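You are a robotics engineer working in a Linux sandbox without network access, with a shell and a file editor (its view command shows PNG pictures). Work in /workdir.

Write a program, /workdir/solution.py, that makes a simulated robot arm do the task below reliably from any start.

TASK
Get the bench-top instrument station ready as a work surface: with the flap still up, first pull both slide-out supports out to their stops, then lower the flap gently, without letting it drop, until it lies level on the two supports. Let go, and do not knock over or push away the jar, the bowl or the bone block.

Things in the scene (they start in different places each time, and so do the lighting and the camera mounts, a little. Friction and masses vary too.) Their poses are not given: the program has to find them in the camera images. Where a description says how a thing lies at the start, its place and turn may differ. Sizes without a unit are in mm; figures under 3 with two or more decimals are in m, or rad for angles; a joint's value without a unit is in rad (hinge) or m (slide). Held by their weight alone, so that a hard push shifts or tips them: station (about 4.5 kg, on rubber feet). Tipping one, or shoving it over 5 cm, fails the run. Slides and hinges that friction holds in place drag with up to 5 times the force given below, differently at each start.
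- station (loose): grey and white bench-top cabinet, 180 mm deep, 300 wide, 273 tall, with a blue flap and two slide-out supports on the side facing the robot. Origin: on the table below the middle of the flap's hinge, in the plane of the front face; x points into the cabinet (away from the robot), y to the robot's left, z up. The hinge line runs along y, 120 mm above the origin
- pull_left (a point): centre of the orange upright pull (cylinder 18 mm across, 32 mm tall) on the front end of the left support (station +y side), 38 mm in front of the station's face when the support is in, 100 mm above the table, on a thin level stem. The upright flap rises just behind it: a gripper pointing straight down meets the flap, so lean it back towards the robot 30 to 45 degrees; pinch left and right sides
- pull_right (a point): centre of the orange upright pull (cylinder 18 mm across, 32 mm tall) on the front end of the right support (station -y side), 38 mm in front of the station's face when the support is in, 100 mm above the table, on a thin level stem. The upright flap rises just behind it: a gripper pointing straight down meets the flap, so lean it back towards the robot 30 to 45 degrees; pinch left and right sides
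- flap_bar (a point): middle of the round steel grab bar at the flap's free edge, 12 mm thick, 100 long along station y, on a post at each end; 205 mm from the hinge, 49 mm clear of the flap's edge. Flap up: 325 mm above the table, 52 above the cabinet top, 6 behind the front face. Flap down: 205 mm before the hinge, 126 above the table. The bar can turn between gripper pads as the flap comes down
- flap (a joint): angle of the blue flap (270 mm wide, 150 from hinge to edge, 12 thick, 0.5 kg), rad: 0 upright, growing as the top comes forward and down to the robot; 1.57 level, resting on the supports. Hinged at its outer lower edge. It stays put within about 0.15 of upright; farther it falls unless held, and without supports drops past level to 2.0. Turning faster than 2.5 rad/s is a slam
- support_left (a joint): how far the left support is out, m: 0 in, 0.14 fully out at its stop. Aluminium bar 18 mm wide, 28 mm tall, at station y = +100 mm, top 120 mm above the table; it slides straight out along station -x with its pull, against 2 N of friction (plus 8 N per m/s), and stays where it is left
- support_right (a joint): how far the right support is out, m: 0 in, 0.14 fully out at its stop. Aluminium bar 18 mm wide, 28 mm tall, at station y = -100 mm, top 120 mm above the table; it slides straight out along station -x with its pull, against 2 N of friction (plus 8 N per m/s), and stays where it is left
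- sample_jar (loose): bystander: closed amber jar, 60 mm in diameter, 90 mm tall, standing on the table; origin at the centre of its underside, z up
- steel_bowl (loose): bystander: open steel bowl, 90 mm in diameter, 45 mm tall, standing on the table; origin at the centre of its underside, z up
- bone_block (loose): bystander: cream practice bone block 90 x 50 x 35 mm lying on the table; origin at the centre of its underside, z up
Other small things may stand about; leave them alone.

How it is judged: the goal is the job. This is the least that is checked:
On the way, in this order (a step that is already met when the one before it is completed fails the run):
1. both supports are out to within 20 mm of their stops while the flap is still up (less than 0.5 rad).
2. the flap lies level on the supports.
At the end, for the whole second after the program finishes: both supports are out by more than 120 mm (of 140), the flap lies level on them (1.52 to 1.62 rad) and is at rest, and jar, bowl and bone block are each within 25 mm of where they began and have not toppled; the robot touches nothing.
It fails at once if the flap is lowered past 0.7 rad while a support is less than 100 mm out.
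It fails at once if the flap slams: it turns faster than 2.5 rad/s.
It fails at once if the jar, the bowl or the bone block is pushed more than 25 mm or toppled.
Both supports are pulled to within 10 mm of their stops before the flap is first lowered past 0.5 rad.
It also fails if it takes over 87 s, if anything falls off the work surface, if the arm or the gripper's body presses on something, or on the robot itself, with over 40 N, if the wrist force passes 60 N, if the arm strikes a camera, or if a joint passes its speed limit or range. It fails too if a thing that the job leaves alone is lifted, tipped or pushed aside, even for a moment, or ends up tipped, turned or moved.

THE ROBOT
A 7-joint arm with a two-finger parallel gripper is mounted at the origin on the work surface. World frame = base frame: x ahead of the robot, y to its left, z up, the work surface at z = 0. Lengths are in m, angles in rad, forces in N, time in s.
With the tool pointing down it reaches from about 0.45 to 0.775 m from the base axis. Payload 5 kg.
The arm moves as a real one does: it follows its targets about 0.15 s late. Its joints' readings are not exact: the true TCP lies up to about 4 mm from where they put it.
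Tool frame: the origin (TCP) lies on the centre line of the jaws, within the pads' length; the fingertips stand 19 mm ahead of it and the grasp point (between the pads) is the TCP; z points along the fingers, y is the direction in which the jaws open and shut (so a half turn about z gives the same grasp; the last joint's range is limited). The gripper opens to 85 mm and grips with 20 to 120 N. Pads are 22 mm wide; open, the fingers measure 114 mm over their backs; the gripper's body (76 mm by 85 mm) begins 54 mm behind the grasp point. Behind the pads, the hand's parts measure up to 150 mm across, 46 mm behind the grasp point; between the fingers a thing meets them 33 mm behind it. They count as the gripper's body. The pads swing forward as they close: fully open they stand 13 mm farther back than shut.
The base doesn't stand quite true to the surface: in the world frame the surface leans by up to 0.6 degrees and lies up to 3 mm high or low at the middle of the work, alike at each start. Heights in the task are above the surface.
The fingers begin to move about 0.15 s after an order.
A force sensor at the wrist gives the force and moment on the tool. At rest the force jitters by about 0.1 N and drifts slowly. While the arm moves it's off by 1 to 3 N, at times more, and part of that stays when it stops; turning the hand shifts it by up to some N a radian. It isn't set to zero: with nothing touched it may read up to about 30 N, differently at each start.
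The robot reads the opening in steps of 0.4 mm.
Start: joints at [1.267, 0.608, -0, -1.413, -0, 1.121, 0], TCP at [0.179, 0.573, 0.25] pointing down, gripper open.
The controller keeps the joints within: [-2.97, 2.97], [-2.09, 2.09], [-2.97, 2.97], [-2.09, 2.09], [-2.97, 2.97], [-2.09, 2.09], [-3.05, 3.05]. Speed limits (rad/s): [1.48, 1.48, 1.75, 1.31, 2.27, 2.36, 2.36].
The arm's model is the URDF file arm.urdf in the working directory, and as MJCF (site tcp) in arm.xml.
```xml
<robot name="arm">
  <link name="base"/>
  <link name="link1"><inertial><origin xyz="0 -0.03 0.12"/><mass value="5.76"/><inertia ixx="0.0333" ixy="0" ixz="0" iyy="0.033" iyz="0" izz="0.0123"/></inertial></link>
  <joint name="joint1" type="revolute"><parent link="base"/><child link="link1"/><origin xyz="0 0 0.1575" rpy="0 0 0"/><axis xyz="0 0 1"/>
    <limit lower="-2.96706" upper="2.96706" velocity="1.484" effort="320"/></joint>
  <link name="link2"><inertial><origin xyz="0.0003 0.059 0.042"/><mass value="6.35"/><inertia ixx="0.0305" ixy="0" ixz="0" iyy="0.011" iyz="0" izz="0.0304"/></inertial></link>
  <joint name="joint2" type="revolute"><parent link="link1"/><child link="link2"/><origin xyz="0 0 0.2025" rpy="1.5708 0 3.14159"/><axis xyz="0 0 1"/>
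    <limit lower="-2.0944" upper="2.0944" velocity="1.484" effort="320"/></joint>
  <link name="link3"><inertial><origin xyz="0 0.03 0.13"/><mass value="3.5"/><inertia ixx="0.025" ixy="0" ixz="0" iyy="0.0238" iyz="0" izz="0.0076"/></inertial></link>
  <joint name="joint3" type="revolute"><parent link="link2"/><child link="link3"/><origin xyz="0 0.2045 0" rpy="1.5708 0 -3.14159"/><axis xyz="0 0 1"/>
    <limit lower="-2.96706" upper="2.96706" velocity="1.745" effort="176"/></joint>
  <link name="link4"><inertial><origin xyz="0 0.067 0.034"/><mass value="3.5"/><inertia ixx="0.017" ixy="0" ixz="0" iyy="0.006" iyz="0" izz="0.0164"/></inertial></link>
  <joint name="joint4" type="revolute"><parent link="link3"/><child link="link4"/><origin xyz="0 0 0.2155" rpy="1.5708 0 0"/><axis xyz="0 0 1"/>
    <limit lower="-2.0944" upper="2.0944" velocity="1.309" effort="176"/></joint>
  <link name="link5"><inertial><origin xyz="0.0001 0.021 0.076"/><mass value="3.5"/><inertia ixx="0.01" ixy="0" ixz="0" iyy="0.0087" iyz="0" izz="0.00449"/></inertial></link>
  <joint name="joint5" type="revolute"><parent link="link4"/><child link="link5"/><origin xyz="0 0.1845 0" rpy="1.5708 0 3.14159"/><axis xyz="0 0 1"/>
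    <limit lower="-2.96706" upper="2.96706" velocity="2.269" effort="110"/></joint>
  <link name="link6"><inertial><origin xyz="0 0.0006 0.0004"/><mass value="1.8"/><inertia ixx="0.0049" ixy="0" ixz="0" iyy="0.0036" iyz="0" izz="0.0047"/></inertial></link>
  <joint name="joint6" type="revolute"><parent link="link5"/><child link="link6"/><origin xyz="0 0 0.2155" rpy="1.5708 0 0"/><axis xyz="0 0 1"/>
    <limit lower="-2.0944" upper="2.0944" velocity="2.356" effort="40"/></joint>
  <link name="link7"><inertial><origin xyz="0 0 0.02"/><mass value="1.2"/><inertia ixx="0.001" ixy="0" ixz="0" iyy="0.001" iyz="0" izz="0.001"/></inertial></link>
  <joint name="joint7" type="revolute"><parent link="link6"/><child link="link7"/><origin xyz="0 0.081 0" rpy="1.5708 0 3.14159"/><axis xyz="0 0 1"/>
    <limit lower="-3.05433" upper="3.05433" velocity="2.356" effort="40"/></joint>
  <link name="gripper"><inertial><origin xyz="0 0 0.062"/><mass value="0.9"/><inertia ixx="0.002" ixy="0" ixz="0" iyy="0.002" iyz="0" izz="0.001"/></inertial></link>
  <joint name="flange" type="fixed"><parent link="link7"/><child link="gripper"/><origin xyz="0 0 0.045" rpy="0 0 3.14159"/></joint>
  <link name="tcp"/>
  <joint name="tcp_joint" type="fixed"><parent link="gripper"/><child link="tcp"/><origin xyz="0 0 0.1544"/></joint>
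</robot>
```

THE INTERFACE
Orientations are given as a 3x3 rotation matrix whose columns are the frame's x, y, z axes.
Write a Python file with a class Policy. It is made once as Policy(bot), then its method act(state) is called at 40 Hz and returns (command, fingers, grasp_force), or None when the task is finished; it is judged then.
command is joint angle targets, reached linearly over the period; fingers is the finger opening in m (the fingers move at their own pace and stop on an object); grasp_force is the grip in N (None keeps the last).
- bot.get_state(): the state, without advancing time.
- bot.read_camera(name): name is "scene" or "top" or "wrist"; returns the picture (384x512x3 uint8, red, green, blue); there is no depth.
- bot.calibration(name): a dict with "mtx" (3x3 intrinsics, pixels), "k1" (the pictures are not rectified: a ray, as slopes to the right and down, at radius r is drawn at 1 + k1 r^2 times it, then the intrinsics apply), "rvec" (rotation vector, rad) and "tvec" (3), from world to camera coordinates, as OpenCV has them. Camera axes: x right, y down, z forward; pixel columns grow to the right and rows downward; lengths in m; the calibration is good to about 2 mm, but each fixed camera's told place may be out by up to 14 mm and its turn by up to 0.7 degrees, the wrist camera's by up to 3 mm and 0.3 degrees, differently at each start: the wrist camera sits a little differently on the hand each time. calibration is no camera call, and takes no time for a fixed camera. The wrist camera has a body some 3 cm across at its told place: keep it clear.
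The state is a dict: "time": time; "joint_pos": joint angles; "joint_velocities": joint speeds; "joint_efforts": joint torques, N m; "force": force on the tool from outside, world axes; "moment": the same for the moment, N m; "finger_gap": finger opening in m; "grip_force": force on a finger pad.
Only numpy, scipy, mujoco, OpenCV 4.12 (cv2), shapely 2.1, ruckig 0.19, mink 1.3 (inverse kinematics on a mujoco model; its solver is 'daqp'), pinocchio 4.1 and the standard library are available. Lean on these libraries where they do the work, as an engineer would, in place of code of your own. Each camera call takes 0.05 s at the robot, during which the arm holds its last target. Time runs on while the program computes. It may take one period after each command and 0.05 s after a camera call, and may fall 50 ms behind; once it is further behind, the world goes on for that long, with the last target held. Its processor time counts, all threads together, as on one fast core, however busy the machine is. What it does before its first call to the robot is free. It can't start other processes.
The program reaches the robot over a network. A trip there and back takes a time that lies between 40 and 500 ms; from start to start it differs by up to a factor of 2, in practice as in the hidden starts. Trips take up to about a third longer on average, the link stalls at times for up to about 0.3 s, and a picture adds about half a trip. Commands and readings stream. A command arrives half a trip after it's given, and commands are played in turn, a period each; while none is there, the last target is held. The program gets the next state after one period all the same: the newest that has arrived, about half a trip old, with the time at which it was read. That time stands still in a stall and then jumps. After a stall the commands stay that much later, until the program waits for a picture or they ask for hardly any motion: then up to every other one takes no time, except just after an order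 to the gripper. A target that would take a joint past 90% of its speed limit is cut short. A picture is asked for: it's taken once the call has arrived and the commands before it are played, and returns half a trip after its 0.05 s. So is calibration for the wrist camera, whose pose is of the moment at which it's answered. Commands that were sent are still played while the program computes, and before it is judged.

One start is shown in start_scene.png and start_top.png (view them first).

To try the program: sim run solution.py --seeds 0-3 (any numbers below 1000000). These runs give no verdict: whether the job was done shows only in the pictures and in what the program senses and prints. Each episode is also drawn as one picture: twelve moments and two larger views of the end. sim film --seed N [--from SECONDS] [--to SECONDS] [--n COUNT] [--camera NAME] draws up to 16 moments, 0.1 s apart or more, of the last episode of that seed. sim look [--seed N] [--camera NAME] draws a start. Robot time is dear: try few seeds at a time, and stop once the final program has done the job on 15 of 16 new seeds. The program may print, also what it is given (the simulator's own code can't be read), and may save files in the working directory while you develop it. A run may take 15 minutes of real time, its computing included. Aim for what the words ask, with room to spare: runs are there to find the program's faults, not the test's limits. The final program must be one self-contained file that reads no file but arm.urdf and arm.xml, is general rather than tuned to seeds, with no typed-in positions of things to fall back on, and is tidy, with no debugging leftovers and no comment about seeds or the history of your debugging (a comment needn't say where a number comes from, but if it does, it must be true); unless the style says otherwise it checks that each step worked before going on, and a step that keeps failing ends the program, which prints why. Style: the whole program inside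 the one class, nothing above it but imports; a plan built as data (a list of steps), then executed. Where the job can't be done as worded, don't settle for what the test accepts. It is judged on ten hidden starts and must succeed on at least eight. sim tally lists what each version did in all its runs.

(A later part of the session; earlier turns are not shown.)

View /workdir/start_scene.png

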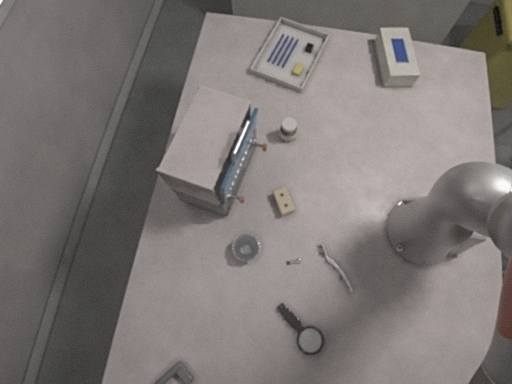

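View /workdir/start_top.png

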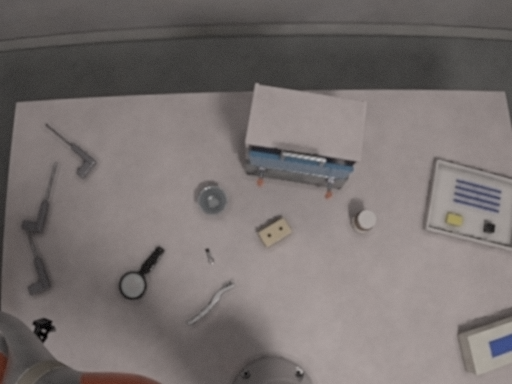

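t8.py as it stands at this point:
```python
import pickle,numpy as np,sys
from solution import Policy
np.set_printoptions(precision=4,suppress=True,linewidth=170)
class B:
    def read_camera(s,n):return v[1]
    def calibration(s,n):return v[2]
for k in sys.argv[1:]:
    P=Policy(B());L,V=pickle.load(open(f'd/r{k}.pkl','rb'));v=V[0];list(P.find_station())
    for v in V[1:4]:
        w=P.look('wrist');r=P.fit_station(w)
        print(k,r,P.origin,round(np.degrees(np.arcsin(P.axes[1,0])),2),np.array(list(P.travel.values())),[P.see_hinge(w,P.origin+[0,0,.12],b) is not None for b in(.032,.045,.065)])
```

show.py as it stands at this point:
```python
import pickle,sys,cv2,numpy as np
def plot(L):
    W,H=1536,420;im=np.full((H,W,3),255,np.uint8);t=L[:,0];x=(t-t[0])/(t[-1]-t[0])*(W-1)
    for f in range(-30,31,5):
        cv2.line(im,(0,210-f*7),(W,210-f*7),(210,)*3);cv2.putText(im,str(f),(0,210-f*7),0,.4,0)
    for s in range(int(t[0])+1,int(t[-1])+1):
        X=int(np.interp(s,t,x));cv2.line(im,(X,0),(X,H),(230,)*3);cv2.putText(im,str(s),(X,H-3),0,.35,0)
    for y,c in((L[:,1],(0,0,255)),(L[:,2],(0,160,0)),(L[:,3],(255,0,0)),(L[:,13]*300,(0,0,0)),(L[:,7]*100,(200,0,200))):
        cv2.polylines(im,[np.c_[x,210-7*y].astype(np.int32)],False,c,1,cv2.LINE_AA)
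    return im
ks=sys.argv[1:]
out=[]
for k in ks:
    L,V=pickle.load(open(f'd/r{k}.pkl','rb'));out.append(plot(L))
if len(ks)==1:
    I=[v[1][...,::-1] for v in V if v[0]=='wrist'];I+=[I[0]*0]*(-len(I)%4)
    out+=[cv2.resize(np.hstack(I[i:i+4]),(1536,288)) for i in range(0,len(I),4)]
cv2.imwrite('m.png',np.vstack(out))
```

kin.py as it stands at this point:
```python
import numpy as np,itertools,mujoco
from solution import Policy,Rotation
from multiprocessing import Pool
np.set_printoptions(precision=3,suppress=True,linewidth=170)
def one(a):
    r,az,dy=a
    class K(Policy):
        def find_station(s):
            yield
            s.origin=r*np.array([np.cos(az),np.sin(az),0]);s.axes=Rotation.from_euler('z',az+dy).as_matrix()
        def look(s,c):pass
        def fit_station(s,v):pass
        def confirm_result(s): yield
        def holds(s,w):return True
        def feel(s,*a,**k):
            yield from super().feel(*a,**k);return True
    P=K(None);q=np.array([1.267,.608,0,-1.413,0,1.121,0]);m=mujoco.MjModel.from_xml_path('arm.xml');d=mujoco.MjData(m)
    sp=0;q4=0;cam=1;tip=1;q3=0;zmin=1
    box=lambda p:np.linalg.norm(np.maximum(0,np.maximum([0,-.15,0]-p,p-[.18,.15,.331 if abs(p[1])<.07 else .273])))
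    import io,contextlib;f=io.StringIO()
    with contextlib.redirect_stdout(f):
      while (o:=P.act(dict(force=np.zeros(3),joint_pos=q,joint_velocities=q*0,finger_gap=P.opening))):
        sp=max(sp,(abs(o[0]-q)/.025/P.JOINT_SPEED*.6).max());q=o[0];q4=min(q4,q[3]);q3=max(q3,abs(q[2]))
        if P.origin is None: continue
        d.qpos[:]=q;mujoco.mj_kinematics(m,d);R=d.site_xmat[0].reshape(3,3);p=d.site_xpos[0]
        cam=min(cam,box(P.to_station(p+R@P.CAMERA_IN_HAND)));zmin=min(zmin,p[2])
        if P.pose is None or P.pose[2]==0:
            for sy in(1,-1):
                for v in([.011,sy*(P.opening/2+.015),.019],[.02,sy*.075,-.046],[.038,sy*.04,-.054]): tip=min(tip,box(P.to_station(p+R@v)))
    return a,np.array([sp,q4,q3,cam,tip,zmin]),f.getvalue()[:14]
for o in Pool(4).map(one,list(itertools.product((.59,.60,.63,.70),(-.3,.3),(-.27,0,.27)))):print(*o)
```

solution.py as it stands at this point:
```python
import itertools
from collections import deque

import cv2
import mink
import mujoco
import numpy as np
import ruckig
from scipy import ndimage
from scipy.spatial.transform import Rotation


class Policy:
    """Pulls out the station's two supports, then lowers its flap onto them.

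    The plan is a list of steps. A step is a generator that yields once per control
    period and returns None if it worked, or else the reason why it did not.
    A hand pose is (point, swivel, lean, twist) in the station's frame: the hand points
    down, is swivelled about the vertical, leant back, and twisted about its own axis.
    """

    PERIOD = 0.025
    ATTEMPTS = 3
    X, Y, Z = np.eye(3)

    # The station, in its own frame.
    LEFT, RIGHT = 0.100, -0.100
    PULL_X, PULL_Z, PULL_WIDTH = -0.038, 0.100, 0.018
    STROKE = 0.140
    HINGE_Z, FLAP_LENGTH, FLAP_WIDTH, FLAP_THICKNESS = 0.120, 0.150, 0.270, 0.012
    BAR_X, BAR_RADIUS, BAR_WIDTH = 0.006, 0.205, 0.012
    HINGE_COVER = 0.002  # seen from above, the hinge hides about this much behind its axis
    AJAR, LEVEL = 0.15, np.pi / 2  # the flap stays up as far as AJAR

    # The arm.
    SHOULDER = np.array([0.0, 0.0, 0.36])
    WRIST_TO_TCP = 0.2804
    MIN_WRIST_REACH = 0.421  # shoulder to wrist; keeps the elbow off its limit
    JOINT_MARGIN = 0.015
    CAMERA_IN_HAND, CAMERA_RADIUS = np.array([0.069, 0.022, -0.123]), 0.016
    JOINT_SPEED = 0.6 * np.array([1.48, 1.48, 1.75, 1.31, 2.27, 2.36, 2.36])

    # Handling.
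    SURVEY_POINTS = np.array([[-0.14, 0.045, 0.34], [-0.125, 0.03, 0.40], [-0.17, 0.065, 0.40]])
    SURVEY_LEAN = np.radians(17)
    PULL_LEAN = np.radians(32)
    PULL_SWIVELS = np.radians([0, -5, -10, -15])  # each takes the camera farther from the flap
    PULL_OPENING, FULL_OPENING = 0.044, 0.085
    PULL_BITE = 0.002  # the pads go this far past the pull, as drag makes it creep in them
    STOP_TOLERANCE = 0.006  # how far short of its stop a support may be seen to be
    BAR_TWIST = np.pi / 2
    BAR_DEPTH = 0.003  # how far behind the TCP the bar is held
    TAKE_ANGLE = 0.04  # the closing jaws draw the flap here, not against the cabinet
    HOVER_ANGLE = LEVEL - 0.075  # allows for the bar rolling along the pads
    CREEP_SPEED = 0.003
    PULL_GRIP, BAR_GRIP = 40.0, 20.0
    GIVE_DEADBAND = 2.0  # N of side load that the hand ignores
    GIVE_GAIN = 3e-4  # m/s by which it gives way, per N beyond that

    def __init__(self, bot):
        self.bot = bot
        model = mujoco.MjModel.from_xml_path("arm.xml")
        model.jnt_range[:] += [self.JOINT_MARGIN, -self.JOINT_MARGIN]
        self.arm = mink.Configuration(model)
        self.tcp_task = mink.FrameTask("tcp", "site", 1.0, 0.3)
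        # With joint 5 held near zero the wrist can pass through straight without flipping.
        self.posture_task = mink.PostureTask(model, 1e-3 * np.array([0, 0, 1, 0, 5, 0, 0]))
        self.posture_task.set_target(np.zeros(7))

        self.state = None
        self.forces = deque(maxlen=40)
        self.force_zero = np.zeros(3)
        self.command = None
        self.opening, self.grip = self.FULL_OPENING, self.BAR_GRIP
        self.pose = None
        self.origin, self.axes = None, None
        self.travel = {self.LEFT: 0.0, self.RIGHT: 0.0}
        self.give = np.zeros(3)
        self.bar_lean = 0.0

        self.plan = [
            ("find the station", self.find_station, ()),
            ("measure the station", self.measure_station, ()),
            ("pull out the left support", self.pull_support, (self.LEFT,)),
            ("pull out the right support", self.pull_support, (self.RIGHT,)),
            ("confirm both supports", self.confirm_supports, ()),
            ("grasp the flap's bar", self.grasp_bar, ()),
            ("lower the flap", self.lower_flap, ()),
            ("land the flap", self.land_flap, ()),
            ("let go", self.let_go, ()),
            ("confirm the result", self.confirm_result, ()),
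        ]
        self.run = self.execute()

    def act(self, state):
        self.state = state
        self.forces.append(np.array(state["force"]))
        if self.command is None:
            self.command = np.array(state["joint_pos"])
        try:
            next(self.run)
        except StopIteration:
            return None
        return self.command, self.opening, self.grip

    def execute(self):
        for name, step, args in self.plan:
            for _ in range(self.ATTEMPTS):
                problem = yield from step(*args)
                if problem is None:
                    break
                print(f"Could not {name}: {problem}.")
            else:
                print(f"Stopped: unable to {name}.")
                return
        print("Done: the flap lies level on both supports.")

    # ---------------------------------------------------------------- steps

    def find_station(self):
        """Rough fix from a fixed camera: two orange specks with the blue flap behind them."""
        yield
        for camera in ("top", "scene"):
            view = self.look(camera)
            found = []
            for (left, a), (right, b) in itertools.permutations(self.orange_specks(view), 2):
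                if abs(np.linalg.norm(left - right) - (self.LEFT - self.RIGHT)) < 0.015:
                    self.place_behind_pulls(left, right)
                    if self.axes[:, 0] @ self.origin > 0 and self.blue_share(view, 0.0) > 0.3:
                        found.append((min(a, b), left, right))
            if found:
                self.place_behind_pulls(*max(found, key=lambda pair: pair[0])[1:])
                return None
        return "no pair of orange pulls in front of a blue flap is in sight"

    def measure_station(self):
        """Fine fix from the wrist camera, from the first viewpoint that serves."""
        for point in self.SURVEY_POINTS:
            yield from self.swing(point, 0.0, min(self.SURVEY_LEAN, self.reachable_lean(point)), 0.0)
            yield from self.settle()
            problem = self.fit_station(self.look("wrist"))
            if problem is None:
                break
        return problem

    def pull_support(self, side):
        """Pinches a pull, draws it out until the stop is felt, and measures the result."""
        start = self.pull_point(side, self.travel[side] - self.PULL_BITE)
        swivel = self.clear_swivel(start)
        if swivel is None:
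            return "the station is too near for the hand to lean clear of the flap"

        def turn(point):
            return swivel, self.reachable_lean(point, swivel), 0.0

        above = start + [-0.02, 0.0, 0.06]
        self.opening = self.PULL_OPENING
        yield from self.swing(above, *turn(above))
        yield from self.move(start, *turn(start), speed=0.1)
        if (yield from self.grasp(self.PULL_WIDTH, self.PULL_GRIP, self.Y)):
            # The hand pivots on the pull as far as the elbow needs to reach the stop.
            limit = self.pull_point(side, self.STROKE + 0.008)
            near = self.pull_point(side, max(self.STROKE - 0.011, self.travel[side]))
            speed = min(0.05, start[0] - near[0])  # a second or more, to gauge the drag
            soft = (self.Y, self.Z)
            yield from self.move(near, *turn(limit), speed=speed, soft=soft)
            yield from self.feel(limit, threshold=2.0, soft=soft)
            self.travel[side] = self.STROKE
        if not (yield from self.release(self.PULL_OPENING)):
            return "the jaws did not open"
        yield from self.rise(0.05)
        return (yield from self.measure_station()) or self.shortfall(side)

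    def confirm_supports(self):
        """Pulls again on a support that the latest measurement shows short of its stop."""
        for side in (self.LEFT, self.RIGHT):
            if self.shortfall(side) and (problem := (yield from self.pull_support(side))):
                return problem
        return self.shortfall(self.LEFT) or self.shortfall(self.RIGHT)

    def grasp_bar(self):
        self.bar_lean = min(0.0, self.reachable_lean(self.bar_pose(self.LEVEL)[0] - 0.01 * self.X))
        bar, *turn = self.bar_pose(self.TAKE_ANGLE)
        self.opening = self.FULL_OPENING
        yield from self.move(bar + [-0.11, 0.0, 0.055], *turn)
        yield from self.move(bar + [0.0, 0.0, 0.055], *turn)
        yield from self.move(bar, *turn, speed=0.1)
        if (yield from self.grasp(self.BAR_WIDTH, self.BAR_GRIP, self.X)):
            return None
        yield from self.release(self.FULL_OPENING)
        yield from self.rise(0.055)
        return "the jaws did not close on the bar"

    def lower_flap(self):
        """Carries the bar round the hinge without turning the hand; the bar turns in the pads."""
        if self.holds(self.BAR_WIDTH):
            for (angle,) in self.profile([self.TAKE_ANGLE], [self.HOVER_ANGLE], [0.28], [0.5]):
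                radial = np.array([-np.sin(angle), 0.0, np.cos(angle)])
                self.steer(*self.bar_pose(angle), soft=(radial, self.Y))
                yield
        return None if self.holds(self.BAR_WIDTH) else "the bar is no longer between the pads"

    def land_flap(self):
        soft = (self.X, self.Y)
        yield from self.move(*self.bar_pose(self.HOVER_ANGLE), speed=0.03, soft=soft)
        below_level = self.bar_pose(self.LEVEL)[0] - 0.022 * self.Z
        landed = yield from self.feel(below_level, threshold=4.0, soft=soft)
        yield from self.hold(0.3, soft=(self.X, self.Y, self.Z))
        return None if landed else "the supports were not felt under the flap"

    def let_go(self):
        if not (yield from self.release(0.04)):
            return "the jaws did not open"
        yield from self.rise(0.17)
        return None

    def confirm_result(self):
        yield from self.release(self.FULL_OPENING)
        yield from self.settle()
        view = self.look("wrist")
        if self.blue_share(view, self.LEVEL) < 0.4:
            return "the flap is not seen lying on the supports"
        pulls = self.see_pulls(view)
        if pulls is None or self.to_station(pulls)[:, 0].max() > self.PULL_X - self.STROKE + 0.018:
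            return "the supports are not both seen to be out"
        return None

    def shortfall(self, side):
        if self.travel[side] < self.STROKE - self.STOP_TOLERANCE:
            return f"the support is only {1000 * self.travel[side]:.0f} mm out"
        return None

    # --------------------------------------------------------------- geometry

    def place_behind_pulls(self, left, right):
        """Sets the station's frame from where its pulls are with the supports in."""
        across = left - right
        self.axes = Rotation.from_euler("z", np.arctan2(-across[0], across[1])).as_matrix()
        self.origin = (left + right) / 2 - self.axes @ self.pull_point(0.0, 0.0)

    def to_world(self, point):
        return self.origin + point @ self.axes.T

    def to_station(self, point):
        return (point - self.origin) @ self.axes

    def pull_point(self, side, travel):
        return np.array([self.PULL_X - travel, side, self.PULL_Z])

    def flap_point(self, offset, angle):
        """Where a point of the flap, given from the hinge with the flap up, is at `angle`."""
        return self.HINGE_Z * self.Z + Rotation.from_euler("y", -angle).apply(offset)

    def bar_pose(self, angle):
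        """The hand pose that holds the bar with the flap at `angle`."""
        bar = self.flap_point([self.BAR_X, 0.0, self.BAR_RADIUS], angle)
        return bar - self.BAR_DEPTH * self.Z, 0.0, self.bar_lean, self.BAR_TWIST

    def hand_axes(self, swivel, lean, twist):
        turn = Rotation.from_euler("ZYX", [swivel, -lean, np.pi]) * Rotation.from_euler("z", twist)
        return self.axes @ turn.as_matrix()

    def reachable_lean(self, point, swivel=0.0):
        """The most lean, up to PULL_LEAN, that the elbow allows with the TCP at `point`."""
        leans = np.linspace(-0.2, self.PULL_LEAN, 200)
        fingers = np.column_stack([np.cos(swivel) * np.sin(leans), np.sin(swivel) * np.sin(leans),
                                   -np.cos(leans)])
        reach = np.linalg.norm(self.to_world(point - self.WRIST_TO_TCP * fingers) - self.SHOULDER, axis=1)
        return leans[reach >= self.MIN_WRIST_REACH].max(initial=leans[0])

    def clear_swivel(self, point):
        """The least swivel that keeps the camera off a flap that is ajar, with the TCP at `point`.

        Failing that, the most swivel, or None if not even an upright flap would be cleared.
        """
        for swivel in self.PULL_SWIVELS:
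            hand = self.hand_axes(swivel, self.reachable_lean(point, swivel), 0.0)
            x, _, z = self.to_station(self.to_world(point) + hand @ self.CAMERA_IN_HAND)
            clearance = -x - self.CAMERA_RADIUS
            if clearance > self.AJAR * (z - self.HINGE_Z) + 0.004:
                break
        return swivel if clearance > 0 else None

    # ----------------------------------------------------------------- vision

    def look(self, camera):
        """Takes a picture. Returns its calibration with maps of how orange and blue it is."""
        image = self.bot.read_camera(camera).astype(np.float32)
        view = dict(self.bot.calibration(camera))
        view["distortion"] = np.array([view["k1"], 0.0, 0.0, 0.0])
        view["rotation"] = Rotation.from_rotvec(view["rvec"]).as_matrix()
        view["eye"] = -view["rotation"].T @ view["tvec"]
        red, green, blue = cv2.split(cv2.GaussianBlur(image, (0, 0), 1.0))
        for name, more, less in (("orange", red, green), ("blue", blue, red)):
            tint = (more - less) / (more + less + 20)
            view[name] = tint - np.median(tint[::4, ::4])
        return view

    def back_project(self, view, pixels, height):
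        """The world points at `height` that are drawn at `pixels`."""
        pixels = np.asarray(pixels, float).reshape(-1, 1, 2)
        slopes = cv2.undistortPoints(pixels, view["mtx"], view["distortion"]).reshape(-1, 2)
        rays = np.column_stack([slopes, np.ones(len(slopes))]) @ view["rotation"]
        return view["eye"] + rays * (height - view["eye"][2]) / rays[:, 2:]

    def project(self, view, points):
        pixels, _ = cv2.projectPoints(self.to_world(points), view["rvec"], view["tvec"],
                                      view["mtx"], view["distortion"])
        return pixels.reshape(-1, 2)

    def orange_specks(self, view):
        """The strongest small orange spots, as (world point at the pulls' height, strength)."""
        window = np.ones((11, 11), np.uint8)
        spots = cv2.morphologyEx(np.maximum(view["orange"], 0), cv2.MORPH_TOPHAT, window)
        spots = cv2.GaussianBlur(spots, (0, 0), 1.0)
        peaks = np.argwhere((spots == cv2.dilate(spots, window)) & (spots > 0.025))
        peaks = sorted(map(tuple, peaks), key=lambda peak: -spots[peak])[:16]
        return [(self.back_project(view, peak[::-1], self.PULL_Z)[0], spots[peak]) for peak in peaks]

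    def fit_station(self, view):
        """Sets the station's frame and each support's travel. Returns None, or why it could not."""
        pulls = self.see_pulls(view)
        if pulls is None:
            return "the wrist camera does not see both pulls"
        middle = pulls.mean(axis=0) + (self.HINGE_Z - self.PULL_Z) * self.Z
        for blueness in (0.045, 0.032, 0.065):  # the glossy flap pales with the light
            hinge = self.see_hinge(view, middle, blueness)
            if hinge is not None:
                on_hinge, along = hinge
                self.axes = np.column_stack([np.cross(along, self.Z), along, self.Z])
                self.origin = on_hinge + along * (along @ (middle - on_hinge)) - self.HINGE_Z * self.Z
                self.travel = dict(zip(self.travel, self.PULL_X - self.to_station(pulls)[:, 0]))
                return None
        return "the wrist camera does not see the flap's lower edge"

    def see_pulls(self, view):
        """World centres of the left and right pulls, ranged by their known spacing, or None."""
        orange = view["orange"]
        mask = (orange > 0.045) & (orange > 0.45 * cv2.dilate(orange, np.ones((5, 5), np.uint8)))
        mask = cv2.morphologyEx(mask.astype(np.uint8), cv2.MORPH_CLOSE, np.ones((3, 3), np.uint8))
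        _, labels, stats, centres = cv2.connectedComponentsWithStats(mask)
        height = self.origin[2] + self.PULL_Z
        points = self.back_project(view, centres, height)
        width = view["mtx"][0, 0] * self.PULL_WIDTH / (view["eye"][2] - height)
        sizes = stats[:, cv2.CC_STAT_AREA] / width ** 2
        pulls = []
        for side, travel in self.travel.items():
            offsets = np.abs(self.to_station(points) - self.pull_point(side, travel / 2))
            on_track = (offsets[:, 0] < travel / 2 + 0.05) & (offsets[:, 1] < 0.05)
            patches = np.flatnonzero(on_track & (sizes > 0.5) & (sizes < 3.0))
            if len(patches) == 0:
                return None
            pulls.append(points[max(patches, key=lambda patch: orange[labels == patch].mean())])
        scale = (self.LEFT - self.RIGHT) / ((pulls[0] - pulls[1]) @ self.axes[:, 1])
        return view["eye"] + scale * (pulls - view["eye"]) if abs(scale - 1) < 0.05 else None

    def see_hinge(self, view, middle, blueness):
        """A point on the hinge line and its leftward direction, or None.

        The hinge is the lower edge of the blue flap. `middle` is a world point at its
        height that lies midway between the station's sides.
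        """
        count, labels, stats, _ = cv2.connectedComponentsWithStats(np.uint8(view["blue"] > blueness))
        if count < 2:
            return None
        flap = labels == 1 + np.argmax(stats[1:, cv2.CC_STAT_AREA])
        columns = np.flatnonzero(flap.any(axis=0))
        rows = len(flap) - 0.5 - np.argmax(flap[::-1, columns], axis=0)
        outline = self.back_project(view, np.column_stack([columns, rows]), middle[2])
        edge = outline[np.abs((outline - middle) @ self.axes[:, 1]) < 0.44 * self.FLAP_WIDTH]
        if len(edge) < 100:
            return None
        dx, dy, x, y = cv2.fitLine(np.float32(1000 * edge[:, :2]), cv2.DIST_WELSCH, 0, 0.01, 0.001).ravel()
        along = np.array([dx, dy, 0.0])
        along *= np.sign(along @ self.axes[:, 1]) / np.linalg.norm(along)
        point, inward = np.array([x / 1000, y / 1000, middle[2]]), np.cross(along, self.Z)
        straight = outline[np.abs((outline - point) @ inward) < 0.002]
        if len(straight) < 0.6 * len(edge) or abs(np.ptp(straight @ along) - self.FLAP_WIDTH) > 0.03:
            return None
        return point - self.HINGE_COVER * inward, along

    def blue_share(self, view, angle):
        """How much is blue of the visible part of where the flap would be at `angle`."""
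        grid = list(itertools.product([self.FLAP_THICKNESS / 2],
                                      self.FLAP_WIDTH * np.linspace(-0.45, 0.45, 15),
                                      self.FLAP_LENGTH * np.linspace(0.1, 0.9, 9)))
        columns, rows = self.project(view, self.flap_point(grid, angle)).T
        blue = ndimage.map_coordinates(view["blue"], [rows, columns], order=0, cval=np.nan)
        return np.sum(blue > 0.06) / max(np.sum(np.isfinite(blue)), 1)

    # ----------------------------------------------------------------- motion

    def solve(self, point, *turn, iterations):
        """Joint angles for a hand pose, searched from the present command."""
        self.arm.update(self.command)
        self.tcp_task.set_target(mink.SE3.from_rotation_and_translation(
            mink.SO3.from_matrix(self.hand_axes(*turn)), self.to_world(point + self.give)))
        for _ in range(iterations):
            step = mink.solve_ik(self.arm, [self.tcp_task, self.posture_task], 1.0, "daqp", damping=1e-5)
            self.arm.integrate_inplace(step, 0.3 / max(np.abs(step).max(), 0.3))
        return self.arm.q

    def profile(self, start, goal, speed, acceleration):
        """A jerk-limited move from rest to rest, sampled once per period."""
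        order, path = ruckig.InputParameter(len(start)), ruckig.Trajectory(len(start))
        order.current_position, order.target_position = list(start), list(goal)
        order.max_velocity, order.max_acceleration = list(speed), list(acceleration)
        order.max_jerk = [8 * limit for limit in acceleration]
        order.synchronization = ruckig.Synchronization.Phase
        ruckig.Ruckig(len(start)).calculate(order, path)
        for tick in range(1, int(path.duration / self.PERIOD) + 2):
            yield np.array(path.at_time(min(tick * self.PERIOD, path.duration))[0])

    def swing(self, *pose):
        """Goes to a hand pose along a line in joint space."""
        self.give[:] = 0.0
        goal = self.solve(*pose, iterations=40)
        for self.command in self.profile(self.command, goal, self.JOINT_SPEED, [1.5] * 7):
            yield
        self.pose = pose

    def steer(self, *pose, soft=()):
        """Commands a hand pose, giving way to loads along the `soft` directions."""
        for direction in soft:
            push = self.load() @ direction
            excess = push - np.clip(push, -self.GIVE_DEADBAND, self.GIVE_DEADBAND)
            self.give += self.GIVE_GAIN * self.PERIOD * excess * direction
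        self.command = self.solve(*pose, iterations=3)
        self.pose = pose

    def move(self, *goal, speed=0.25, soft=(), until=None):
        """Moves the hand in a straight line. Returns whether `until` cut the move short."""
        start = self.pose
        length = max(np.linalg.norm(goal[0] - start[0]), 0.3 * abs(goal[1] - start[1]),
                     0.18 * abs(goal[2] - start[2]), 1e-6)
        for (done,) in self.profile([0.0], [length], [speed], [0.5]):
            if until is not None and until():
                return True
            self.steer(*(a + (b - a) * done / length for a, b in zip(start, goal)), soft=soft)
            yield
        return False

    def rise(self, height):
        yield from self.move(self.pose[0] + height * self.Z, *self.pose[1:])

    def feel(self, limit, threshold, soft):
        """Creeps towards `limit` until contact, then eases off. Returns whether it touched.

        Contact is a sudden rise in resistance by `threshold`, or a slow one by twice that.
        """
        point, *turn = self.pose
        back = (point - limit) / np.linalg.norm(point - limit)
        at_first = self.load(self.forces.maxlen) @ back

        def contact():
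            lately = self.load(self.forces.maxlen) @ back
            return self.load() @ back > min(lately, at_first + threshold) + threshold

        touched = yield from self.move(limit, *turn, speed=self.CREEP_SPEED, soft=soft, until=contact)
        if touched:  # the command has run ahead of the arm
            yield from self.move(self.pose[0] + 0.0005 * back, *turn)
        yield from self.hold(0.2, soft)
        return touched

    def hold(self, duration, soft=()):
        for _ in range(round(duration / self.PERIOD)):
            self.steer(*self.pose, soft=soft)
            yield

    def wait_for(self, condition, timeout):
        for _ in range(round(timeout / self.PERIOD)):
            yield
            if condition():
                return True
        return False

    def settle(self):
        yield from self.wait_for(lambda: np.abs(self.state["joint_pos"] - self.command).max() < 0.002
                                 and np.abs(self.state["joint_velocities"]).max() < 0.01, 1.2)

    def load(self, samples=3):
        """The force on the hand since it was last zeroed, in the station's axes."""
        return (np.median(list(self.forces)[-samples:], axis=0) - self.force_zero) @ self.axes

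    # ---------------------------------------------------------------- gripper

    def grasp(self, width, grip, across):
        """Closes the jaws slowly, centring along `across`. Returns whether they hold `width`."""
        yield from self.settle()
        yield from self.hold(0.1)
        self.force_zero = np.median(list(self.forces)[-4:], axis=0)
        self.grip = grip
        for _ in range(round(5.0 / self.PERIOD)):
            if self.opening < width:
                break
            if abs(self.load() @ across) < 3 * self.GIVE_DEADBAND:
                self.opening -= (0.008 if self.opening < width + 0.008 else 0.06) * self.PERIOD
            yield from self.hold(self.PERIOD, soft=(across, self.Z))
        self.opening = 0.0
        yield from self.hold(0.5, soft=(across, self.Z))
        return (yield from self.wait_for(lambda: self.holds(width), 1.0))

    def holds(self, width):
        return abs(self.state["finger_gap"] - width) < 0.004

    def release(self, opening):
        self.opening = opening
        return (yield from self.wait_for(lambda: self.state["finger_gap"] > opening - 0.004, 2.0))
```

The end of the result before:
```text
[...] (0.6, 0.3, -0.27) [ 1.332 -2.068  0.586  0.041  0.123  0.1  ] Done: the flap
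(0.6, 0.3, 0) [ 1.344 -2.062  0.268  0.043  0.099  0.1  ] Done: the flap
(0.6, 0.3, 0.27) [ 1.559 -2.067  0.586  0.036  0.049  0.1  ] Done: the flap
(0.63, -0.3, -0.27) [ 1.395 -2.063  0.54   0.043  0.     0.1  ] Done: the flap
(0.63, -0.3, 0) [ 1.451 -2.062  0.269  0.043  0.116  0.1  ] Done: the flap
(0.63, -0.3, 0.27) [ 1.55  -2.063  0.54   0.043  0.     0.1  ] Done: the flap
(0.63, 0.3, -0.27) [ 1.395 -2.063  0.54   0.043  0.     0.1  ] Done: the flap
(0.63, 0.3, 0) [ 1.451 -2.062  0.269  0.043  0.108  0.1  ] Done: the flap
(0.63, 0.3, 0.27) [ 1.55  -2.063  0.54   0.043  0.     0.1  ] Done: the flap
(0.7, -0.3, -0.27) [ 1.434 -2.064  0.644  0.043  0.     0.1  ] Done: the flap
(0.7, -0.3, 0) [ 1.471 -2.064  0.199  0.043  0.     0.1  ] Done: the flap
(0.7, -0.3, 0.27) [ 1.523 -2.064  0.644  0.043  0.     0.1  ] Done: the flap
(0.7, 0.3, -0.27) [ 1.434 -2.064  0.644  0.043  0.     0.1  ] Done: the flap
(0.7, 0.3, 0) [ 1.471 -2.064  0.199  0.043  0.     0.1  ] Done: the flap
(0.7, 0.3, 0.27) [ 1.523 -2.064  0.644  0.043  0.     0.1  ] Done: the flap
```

```bash
cd /workdir; python - <<'E'
s=open('solution.py').read()
i=s.index("        length = max(np.linalg.norm(goal");j=s.index("        for (done,)")
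s=s[:i]+"""        turning = np.abs(np.subtract(goal[1:], start[1:])) * [0.3, 0.3, 0.18]  # as path lengths
        length = max(np.linalg.norm(goal[0] - start[0]), *turning, 1e-6)
"""+s[j:]
open('solution.py','w').write(s)
E
sed -i 's/P.pose\[2\]==0/P.pose[3]==0/' kin.py; python kin.py
echo "        P.travel={.1:.14,-.1:.14}" >> t8.py; python t8.py 1 2 3 4 5 6
```

```text
(0.59, -0.3, -0.27) [ 0.6   -2.067  0.602  0.035  0.009  0.1  ] Done: the flap
(0.59, -0.3, 0) [ 0.6   -2.067  0.251  0.041  0.017  0.1  ] Done: the flap
(0.59, -0.3, 0.27) [ 0.644 -2.066  0.602  0.03   0.009  0.1  ] Done: the flap
(0.59, 0.3, -0.27) [ 0.6   -2.067  0.602  0.035  0.009  0.1  ] Done: the flap
(0.59, 0.3, 0) [ 0.6   -2.067  0.251  0.041  0.017  0.1  ] Done: the flap
(0.59, 0.3, 0.27) [ 0.644 -2.066  0.602  0.03   0.009  0.1  ] Done: the flap
(0.6, -0.3, -0.27) [ 0.6   -2.068  0.586  0.041  0.008  0.1  ] Done: the flap
(0.6, -0.3, 0) [ 0.6   -2.062  0.268  0.043  0.017  0.1  ] Done: the flap
(0.6, -0.3, 0.27) [ 0.634 -2.067  0.586  0.036  0.009  0.1  ] Done: the flap
(0.6, 0.3, -0.27) [ 0.6   -2.068  0.586  0.041  0.008  0.1  ] Done: the flap
(0.6, 0.3, 0) [ 0.6   -2.062  0.268  0.043  0.017  0.1  ] Done: the flap
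(0.6, 0.3, 0.27) [ 0.634 -2.067  0.586  0.036  0.009  0.1  ] Done: the flap
(0.63, -0.3, -0.27) [ 0.6   -2.063  0.54   0.043  0.017  0.1  ] Done: the flap
(0.63, -0.3, 0) [ 0.6   -2.062  0.269  0.043  0.017  0.1  ] Done: the flap
(0.63, -0.3, 0.27) [ 0.6   -2.063  0.54   0.043  0.017  0.1  ] Done: the flap
(0.63, 0.3, -0.27) [ 0.6   -2.063  0.54   0.043  0.017  0.1  ] Done: the flap
(0.63, 0.3, 0) [ 0.6   -2.062  0.269  0.043  0.017  0.1  ] Done: the flap
(0.63, 0.3, 0.27) [ 0.6   -2.063  0.54   0.043  0.017  0.1  ] Done: the flap
(0.7, -0.3, -0.27) [ 0.677 -2.064  0.644  0.043  0.017  0.1  ] Done: the flap
(0.7, -0.3, 0) [ 0.701 -2.064  0.199  0.043  0.017  0.1  ] Done: the flap
(0.7, -0.3, 0.27) [ 0.677 -2.064  0.644  0.043  0.017  0.1  ] Done: the flap
(0.7, 0.3, -0.27) [ 0.677 -2.064  0.644  0.043  0.017  0.1  ] Done: the flap
(0.7, 0.3, 0) [ 0.701 -2.064  0.199  0.043  0.017  0.1  ] Done: the flap
(0.7, 0.3, 0.27) [ 0.677 -2.064  0.644  0.043  0.017  0.1  ] Done: the flap
1 None [0.6531 0.1656 0.0068] 24.61 [0.0025 0.0044] [True, True, True]
1 None [0.6532 0.1652 0.0051] 24.78 [0.1376 0.0047] [True, True, True]
1 None [0.6522 0.1648 0.0054] 24.73 [0.1373 0.1375] [True, True, True]
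2 None [ 0.5986 -0.0954  0.0057] -21.13 [0.0093 0.0038] [True, True, False]
2 None [ 0.5986 -0.0968  0.0036] -20.55 [0.1392 0.0044] [True, True, False]
2 None [ 0.5967 -0.0971  0.0037] -20.8 [0.1393 0.1387] [True, True, False]
3 None [0.6209 0.0738 0.0066] -6.81 [ 0.0163 -0.0019] [True, True, True]
3 None [0.6209 0.0736 0.0046] -6.61 [ 0.1371 -0.0016] [True, True, True]
3 None [0.6212 0.0734 0.0039] -6.57 [0.1376 0.1369] [True, True, True]
4 None [ 0.6169 -0.0869  0.0075] 4.82 [0.0167 0.005 ] [True, True, True]
4 None [ 0.6171 -0.0868  0.007 ] 4.9 [0.1368 0.005 ] [True, True, True]
4 None [ 0.617  -0.0868  0.0066] 4.83 [0.137 0.136] [True, True, True]
5 None [0.6873 0.0018 0.0052] -7.67 [0.0014 0.0153] [True, True, True]
5 None [0.6872 0.0017 0.0046] -7.5 [0.1364 0.0157] [True, True, True]
5 None [0.6877 0.0028 0.0036] -7.24 [0.1363 0.1381] [True, True, True]
6 None [ 0.6276 -0.0391  0.0086] -1.22 [0.0229 0.01  ] [True, True, True]
6 None [ 0.6277 -0.04    0.0069] -1.24 [0.1392 0.0105] [True, True, True]
6 None [ 0.6272 -0.0398  0.0071] -1.06 [0.1386 0.138 ] [True, True, True]
```

```bash
cd /workdir; sed -i '/^    HINGE_COVER/d; s/return point - self.HINGE_COVER \* inward, along/return point, along/' solution.py; grep -c HINGE_COVER solution.py; cat solution.py dbg_tail.py > dev.py; sim run dev.py --seeds 2,14,15; python show.py 7 8 9
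```

View /workdir/m.png

```text
0
seed 2: ran (58.85 s)
  peaks (forces smoothed over 0.04 s; joint_speed as a share of its limit): {'wrist_N': 15.72, 'joint_speed': 0.6}
  printed:
    log 7
    meas 2.225 [ 0.6005 -0.0959  0.0055] -21.08 [0.0111 0.0057]
      feel True [ 8.1 -3.6 -3.2] [12.3 -2.9 -4.2] [-0.1783  0.1     0.1   ] [ 0.      0.0027 -0.0014] [0.   0.19]
    meas 18.425 [ 0.6002 -0.0955  0.0051] -20.93 [0.1401 0.0056]
      feel True [ 9.2 -3.1 -1.7] [14.7  2.9 -5.3] [-0.182 -0.1    0.1  ] [ 0.      0.0011 -0.0015] [ 0.   -0.04]
    meas 36.3833 [ 0.5996 -0.0956  0.0042] -21.25 [0.1407 0.14  ]
      feel True [6.  3.4 0.4] [-5.5  1.3 14.4] [-0.2043  0.      0.1249] [0.0013 0.0006 0.0003] [ 0.   -0.07]
    end 0.9 [-0.1769  0.1024  0.0991 -0.1759 -0.0976  0.0991]
    Done: the flap lies level on both supports.
seed 14: ran (2.3 s)
  peaks (forces smoothed over 0.04 s; joint_speed as a share of its limit): {'wrist_N': 0.03, 'joint_speed': 0.0}
  printed:
    log 8
    Could not find the station: no pair of orange pulls in front of a blue flap is in sight.
    Could not find the station: no pair of orange pulls in front of a blue flap is in sight.
    Could not find the station: no pair of orange pulls in front of a blue flap is in sight.
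    Stopped: unable to find the station.
seed 15: ran (54.44 s)
  peaks (forces smoothed over 0.04 s; joint_speed as a share of its limit): {'wrist_N': 17.32, 'joint_speed': 0.56}
  printed:
    log 9
    meas 2.0917 [0.6448 0.1164 0.0084] -13.81 [0.0144 0.0264]
      feel True [ 5.2 -2.1  9. ] [14.8 -2.6 -8.7] [-0.1768  0.1     0.1   ] [ 0.     -0.001  -0.0015] [0.   0.56]
    meas 16.5917 [0.6438 0.1152 0.0073] -13.84 [0.1394 0.0264]
      feel True [ 7.3 -3.7 -3.2] [12.8  0.3 -6.1] [-0.1771 -0.1     0.1   ] [ 0.     -0.002  -0.0016] [0.   0.09]
    meas 31.7 [0.6437 0.1154 0.0073] -13.94 [0.1396 0.1387]
      feel True [5.4 3.1 1.3] [-5.8  0.5 15. ] [-0.2044  0.      0.1241] [0.0009 0.0006 0.0002] [0. 0.]
    end 0.97 [-0.1727  0.0974  0.0992 -0.1711 -0.1026  0.0992]
    Done: the flap lies level on both supports.
seed 2 drawn, picture: /workdir/pics/film_11_2.png
seed 14 drawn, picture: /workdir/pics/film_11_14.png
seed 15 drawn, picture: /workdir/pics/film_11_15.png
3 run
Traceback (most recent call last):
  File "/workdir/show.py", line 14, in <module>
    L,V=pickle.load(open(f'd/r{k}.pkl','rb'));out.append(plot(L))
                                                         ~~~~^^^
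  File "/workdir/show.py", line 3, in plot
    W,H=1536,420;im=np.full((H,W,3),255,np.uint8);t=L[:,0];x=(t-t[0])/(t[-1]-t[0])*(W-1)
                                                    ~^^^^^
IndexError: too many indices for array: array is 1-dimensional, but 2 were indexed
```

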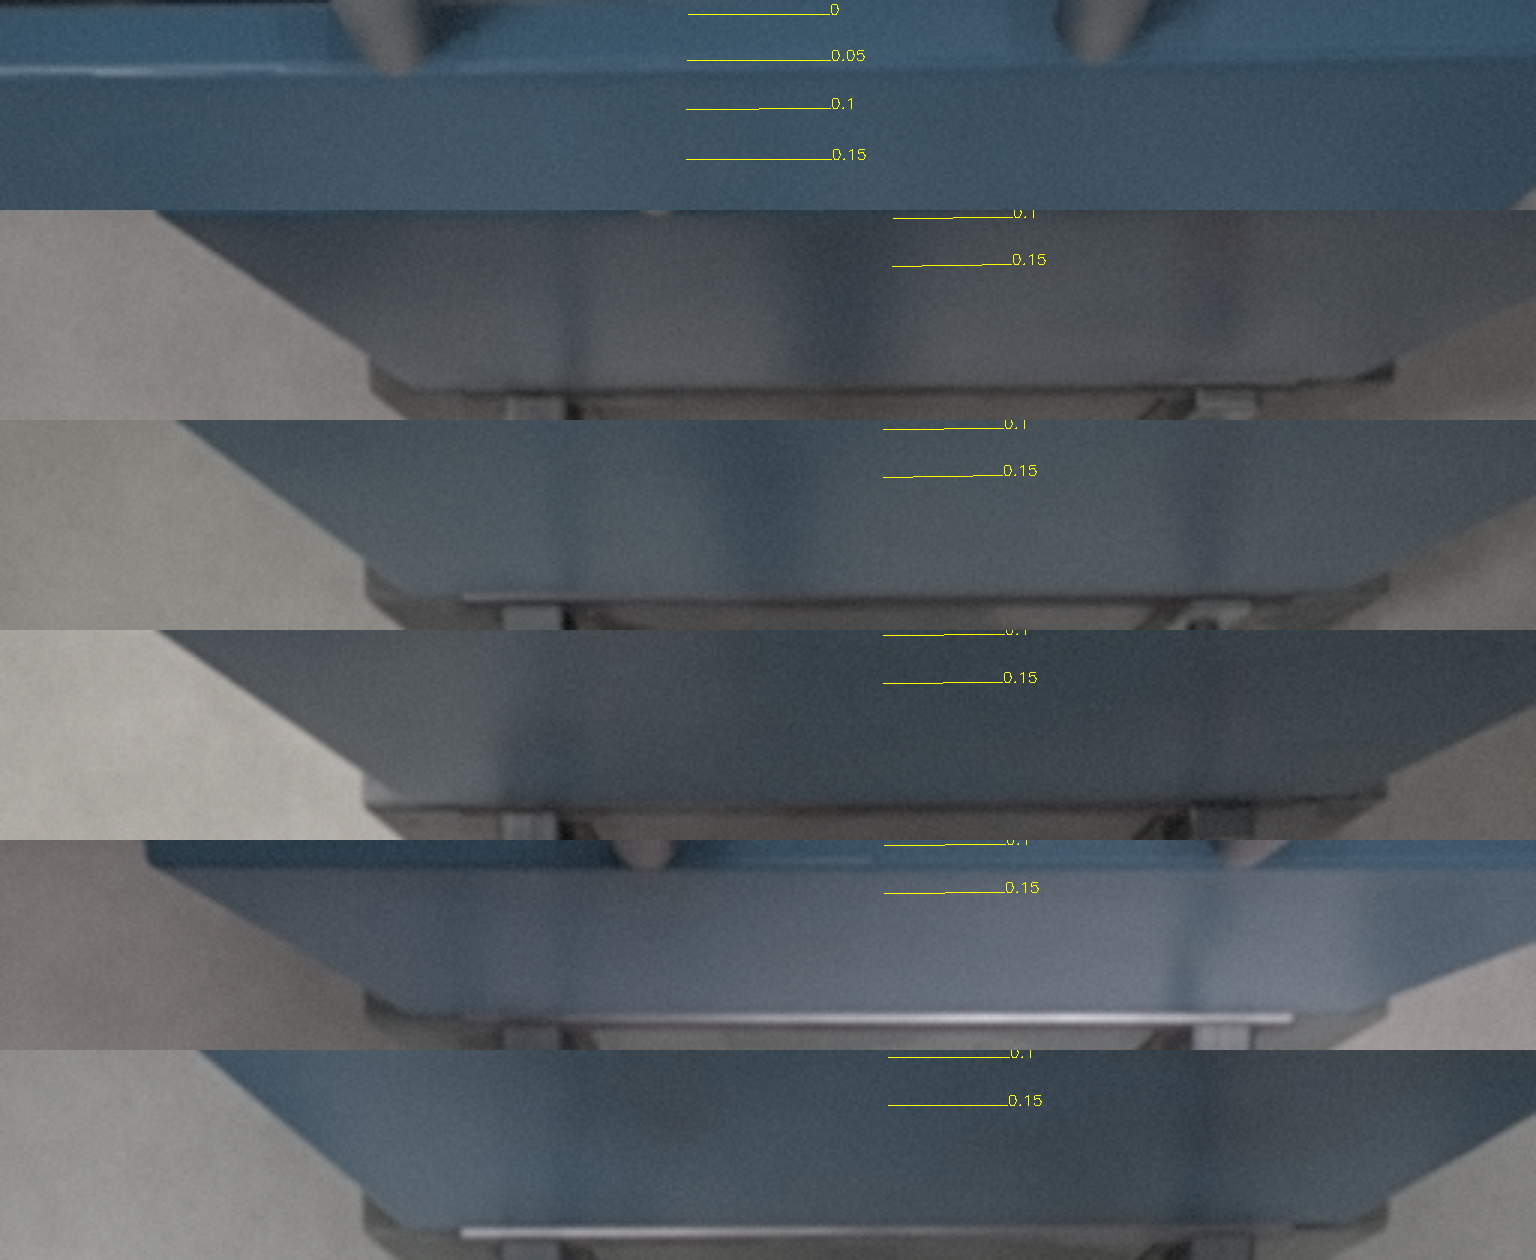

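```bash
cd /workdir; cat > t9.py <<'E'
import pickle,numpy as np,cv2,itertools
from solution import Policy
np.set_printoptions(precision=3,suppress=True,linewidth=170)
class B:
    def read_camera(s,n):return v[1]
    def calibration(s,n):return v[2]
P=Policy(B());L,V=pickle.load(open('d/r8.pkl','rb'))
for v in V[:2]:
    w=P.look('');sp=P.orange_specks(w);print(v[0],[(p[:2],round(float(a),3)) for p,a in sp])
    for (l,a),(r,b) in itertools.permutations(sp,2):
        if abs(np.linalg.norm(l-r)-.2)<.03:
            P.place_behind_pulls(l,r);o=P.origin.copy();sh=[]
            for t in(0,.015,.03,.045):
                P.origin=o+t*P.axes[:,0];sh.append(P.blue_share(w,0))
            print(l,r,np.linalg.norm(l-r),np.array(sh))
E
python t9.py
```

```text
top [(array([0.035, 0.343]), 0.121), (array([ 1.108, -0.569]), 0.118), (array([ 1.108, -0.601]), 0.115), (array([1.093, 0.711]), 0.111), (array([1.097, 0.308]), 0.111), (array([ 1.109, -0.651]), 0.11), (array([ 1.106, -0.425]), 0.11), (array([ 1.109, -0.744]), 0.109), (array([1.091, 0.764]), 0.109), (array([1.099, 0.053]), 0.109), (array([1.098, 0.248]), 0.108), (array([ 1.103, -0.516]), 0.108), (array([1.095, 0.533]), 0.108), (array([ 1.103, -0.348]), 0.107), (array([1.1  , 0.025]), 0.107), (array([1.096, 0.687]), 0.107)]
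[ 1.108 -0.569  0.1  ] [ 1.109 -0.744  0.1  ] 0.1749979714273701 [0. 0. 0. 0.]
[ 1.108 -0.569  0.1  ] [ 1.103 -0.348  0.1  ] 0.22072673263874762 [0. 0. 0. 0.]
[ 1.108 -0.601  0.1  ] [ 1.106 -0.425  0.1  ] 0.1759621605481169 [0. 0. 0. 0.]
[1.093 0.711 0.1  ] [1.095 0.533 0.1  ] 0.17825831175810367 [0. 0. 0. 0.]
[1.097 0.308 0.1  ] [1.095 0.533 0.1  ] 0.22426043767531664 [0. 0. 0. 0.]
[ 1.109 -0.651  0.1  ] [ 1.106 -0.425  0.1  ] 0.2265131017243888 [0. 0. 0. 0.]
[ 1.106 -0.425  0.1  ] [ 1.108 -0.601  0.1  ] 0.1759621605481169 [0. 0. 0. 0.]
[ 1.106 -0.425  0.1  ] [ 1.109 -0.651  0.1  ] 0.2265131017243888 [0. 0. 0. 0.]
[ 1.109 -0.744  0.1  ] [ 1.108 -0.569  0.1  ] 0.1749979714273701 [0. 0. 0. 0.]
[ 1.109 -0.744  0.1  ] [ 1.103 -0.516  0.1  ] 0.22778895448275016 [0. 0. 0. 0.]
[1.099 0.053 0.1  ] [1.098 0.248 0.1  ] 0.19493762873443235 [0. 0. 0. 0.]
[1.098 0.248 0.1  ] [1.099 0.053 0.1  ] 0.19493762873443235 [0. 0. 0. 0.]
[1.098 0.248 0.1  ] [1.1   0.025 0.1  ] 0.22314668097483187 [0. 0. 0. 0.]
[ 1.103 -0.516  0.1  ] [ 1.109 -0.744  0.1  ] 0.22778895448275016 [0. 0. 0. 0.]
[1.095 0.533 0.1  ] [1.093 0.711 0.1  ] 0.17825831175810367 [0. 0. 0. 0.]
[1.095 0.533 0.1  ] [1.097 0.308 0.1  ] 0.22426043767531664 [0. 0. 0. 0.]
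[ 1.103 -0.348  0.1  ] [ 1.108 -0.569  0.1  ] 0.22072673263874762 [0. 0. 0. 0.]
[1.1   0.025 0.1  ] [1.098 0.248 0.1  ] 0.22314668097483187 [0. 0. 0. 0.]
scene [(array([ 1.615, -0.475]), 0.114), (array([ 1.617, -0.268]), 0.112), (array([ 1.621, -0.047]), 0.11), (array([ 1.617, -0.39 ]), 0.11), (array([ 1.617, -0.527]), 0.109), (array([ 1.622, -0.142]), 0.106), (array([1.094, 0.772]), 0.09), (array([1.093, 0.694]), 0.088), (array([1.095, 0.25 ]), 0.088), (array([1.094, 0.751]), 0.088), (array([1.093, 0.445]), 0.088), (array([1.093, 0.376]), 0.087), (array([ 1.093, -0.362]), 0.086), (array([1.094, 0.13 ]), 0.086), (array([ 1.092, -0.263]), 0.085), (array([1.094, 0.077]), 0.085)]
[ 1.615 -0.475  0.1  ] [ 1.617 -0.268  0.1  ] 0.20708425180880247 [0. 0. 0. 0.]
[ 1.617 -0.268  0.1  ] [ 1.615 -0.475  0.1  ] 0.20708425180880247 [0. 0. 0. 0.]
[ 1.617 -0.268  0.1  ] [ 1.621 -0.047  0.1  ] 0.22033303618809275 [0. 0. 0. 0.]
[ 1.621 -0.047  0.1  ] [ 1.617 -0.268  0.1  ] 0.22033303618809275 [0. 0. 0. 0.]
[1.095 0.25  0.1  ] [1.093 0.445 0.1  ] 0.19536276502071762 [0. 0. 0. 0.]
[1.095 0.25  0.1  ] [1.094 0.077 0.1  ] 0.17308502412648105 [0. 0. 0. 0.]
[1.093 0.445 0.1  ] [1.095 0.25  0.1  ] 0.19536276502071762 [0. 0. 0. 0.]
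[1.094 0.077 0.1  ] [1.095 0.25  0.1  ] 0.17308502412648105 [0. 0. 0. 0.]
```

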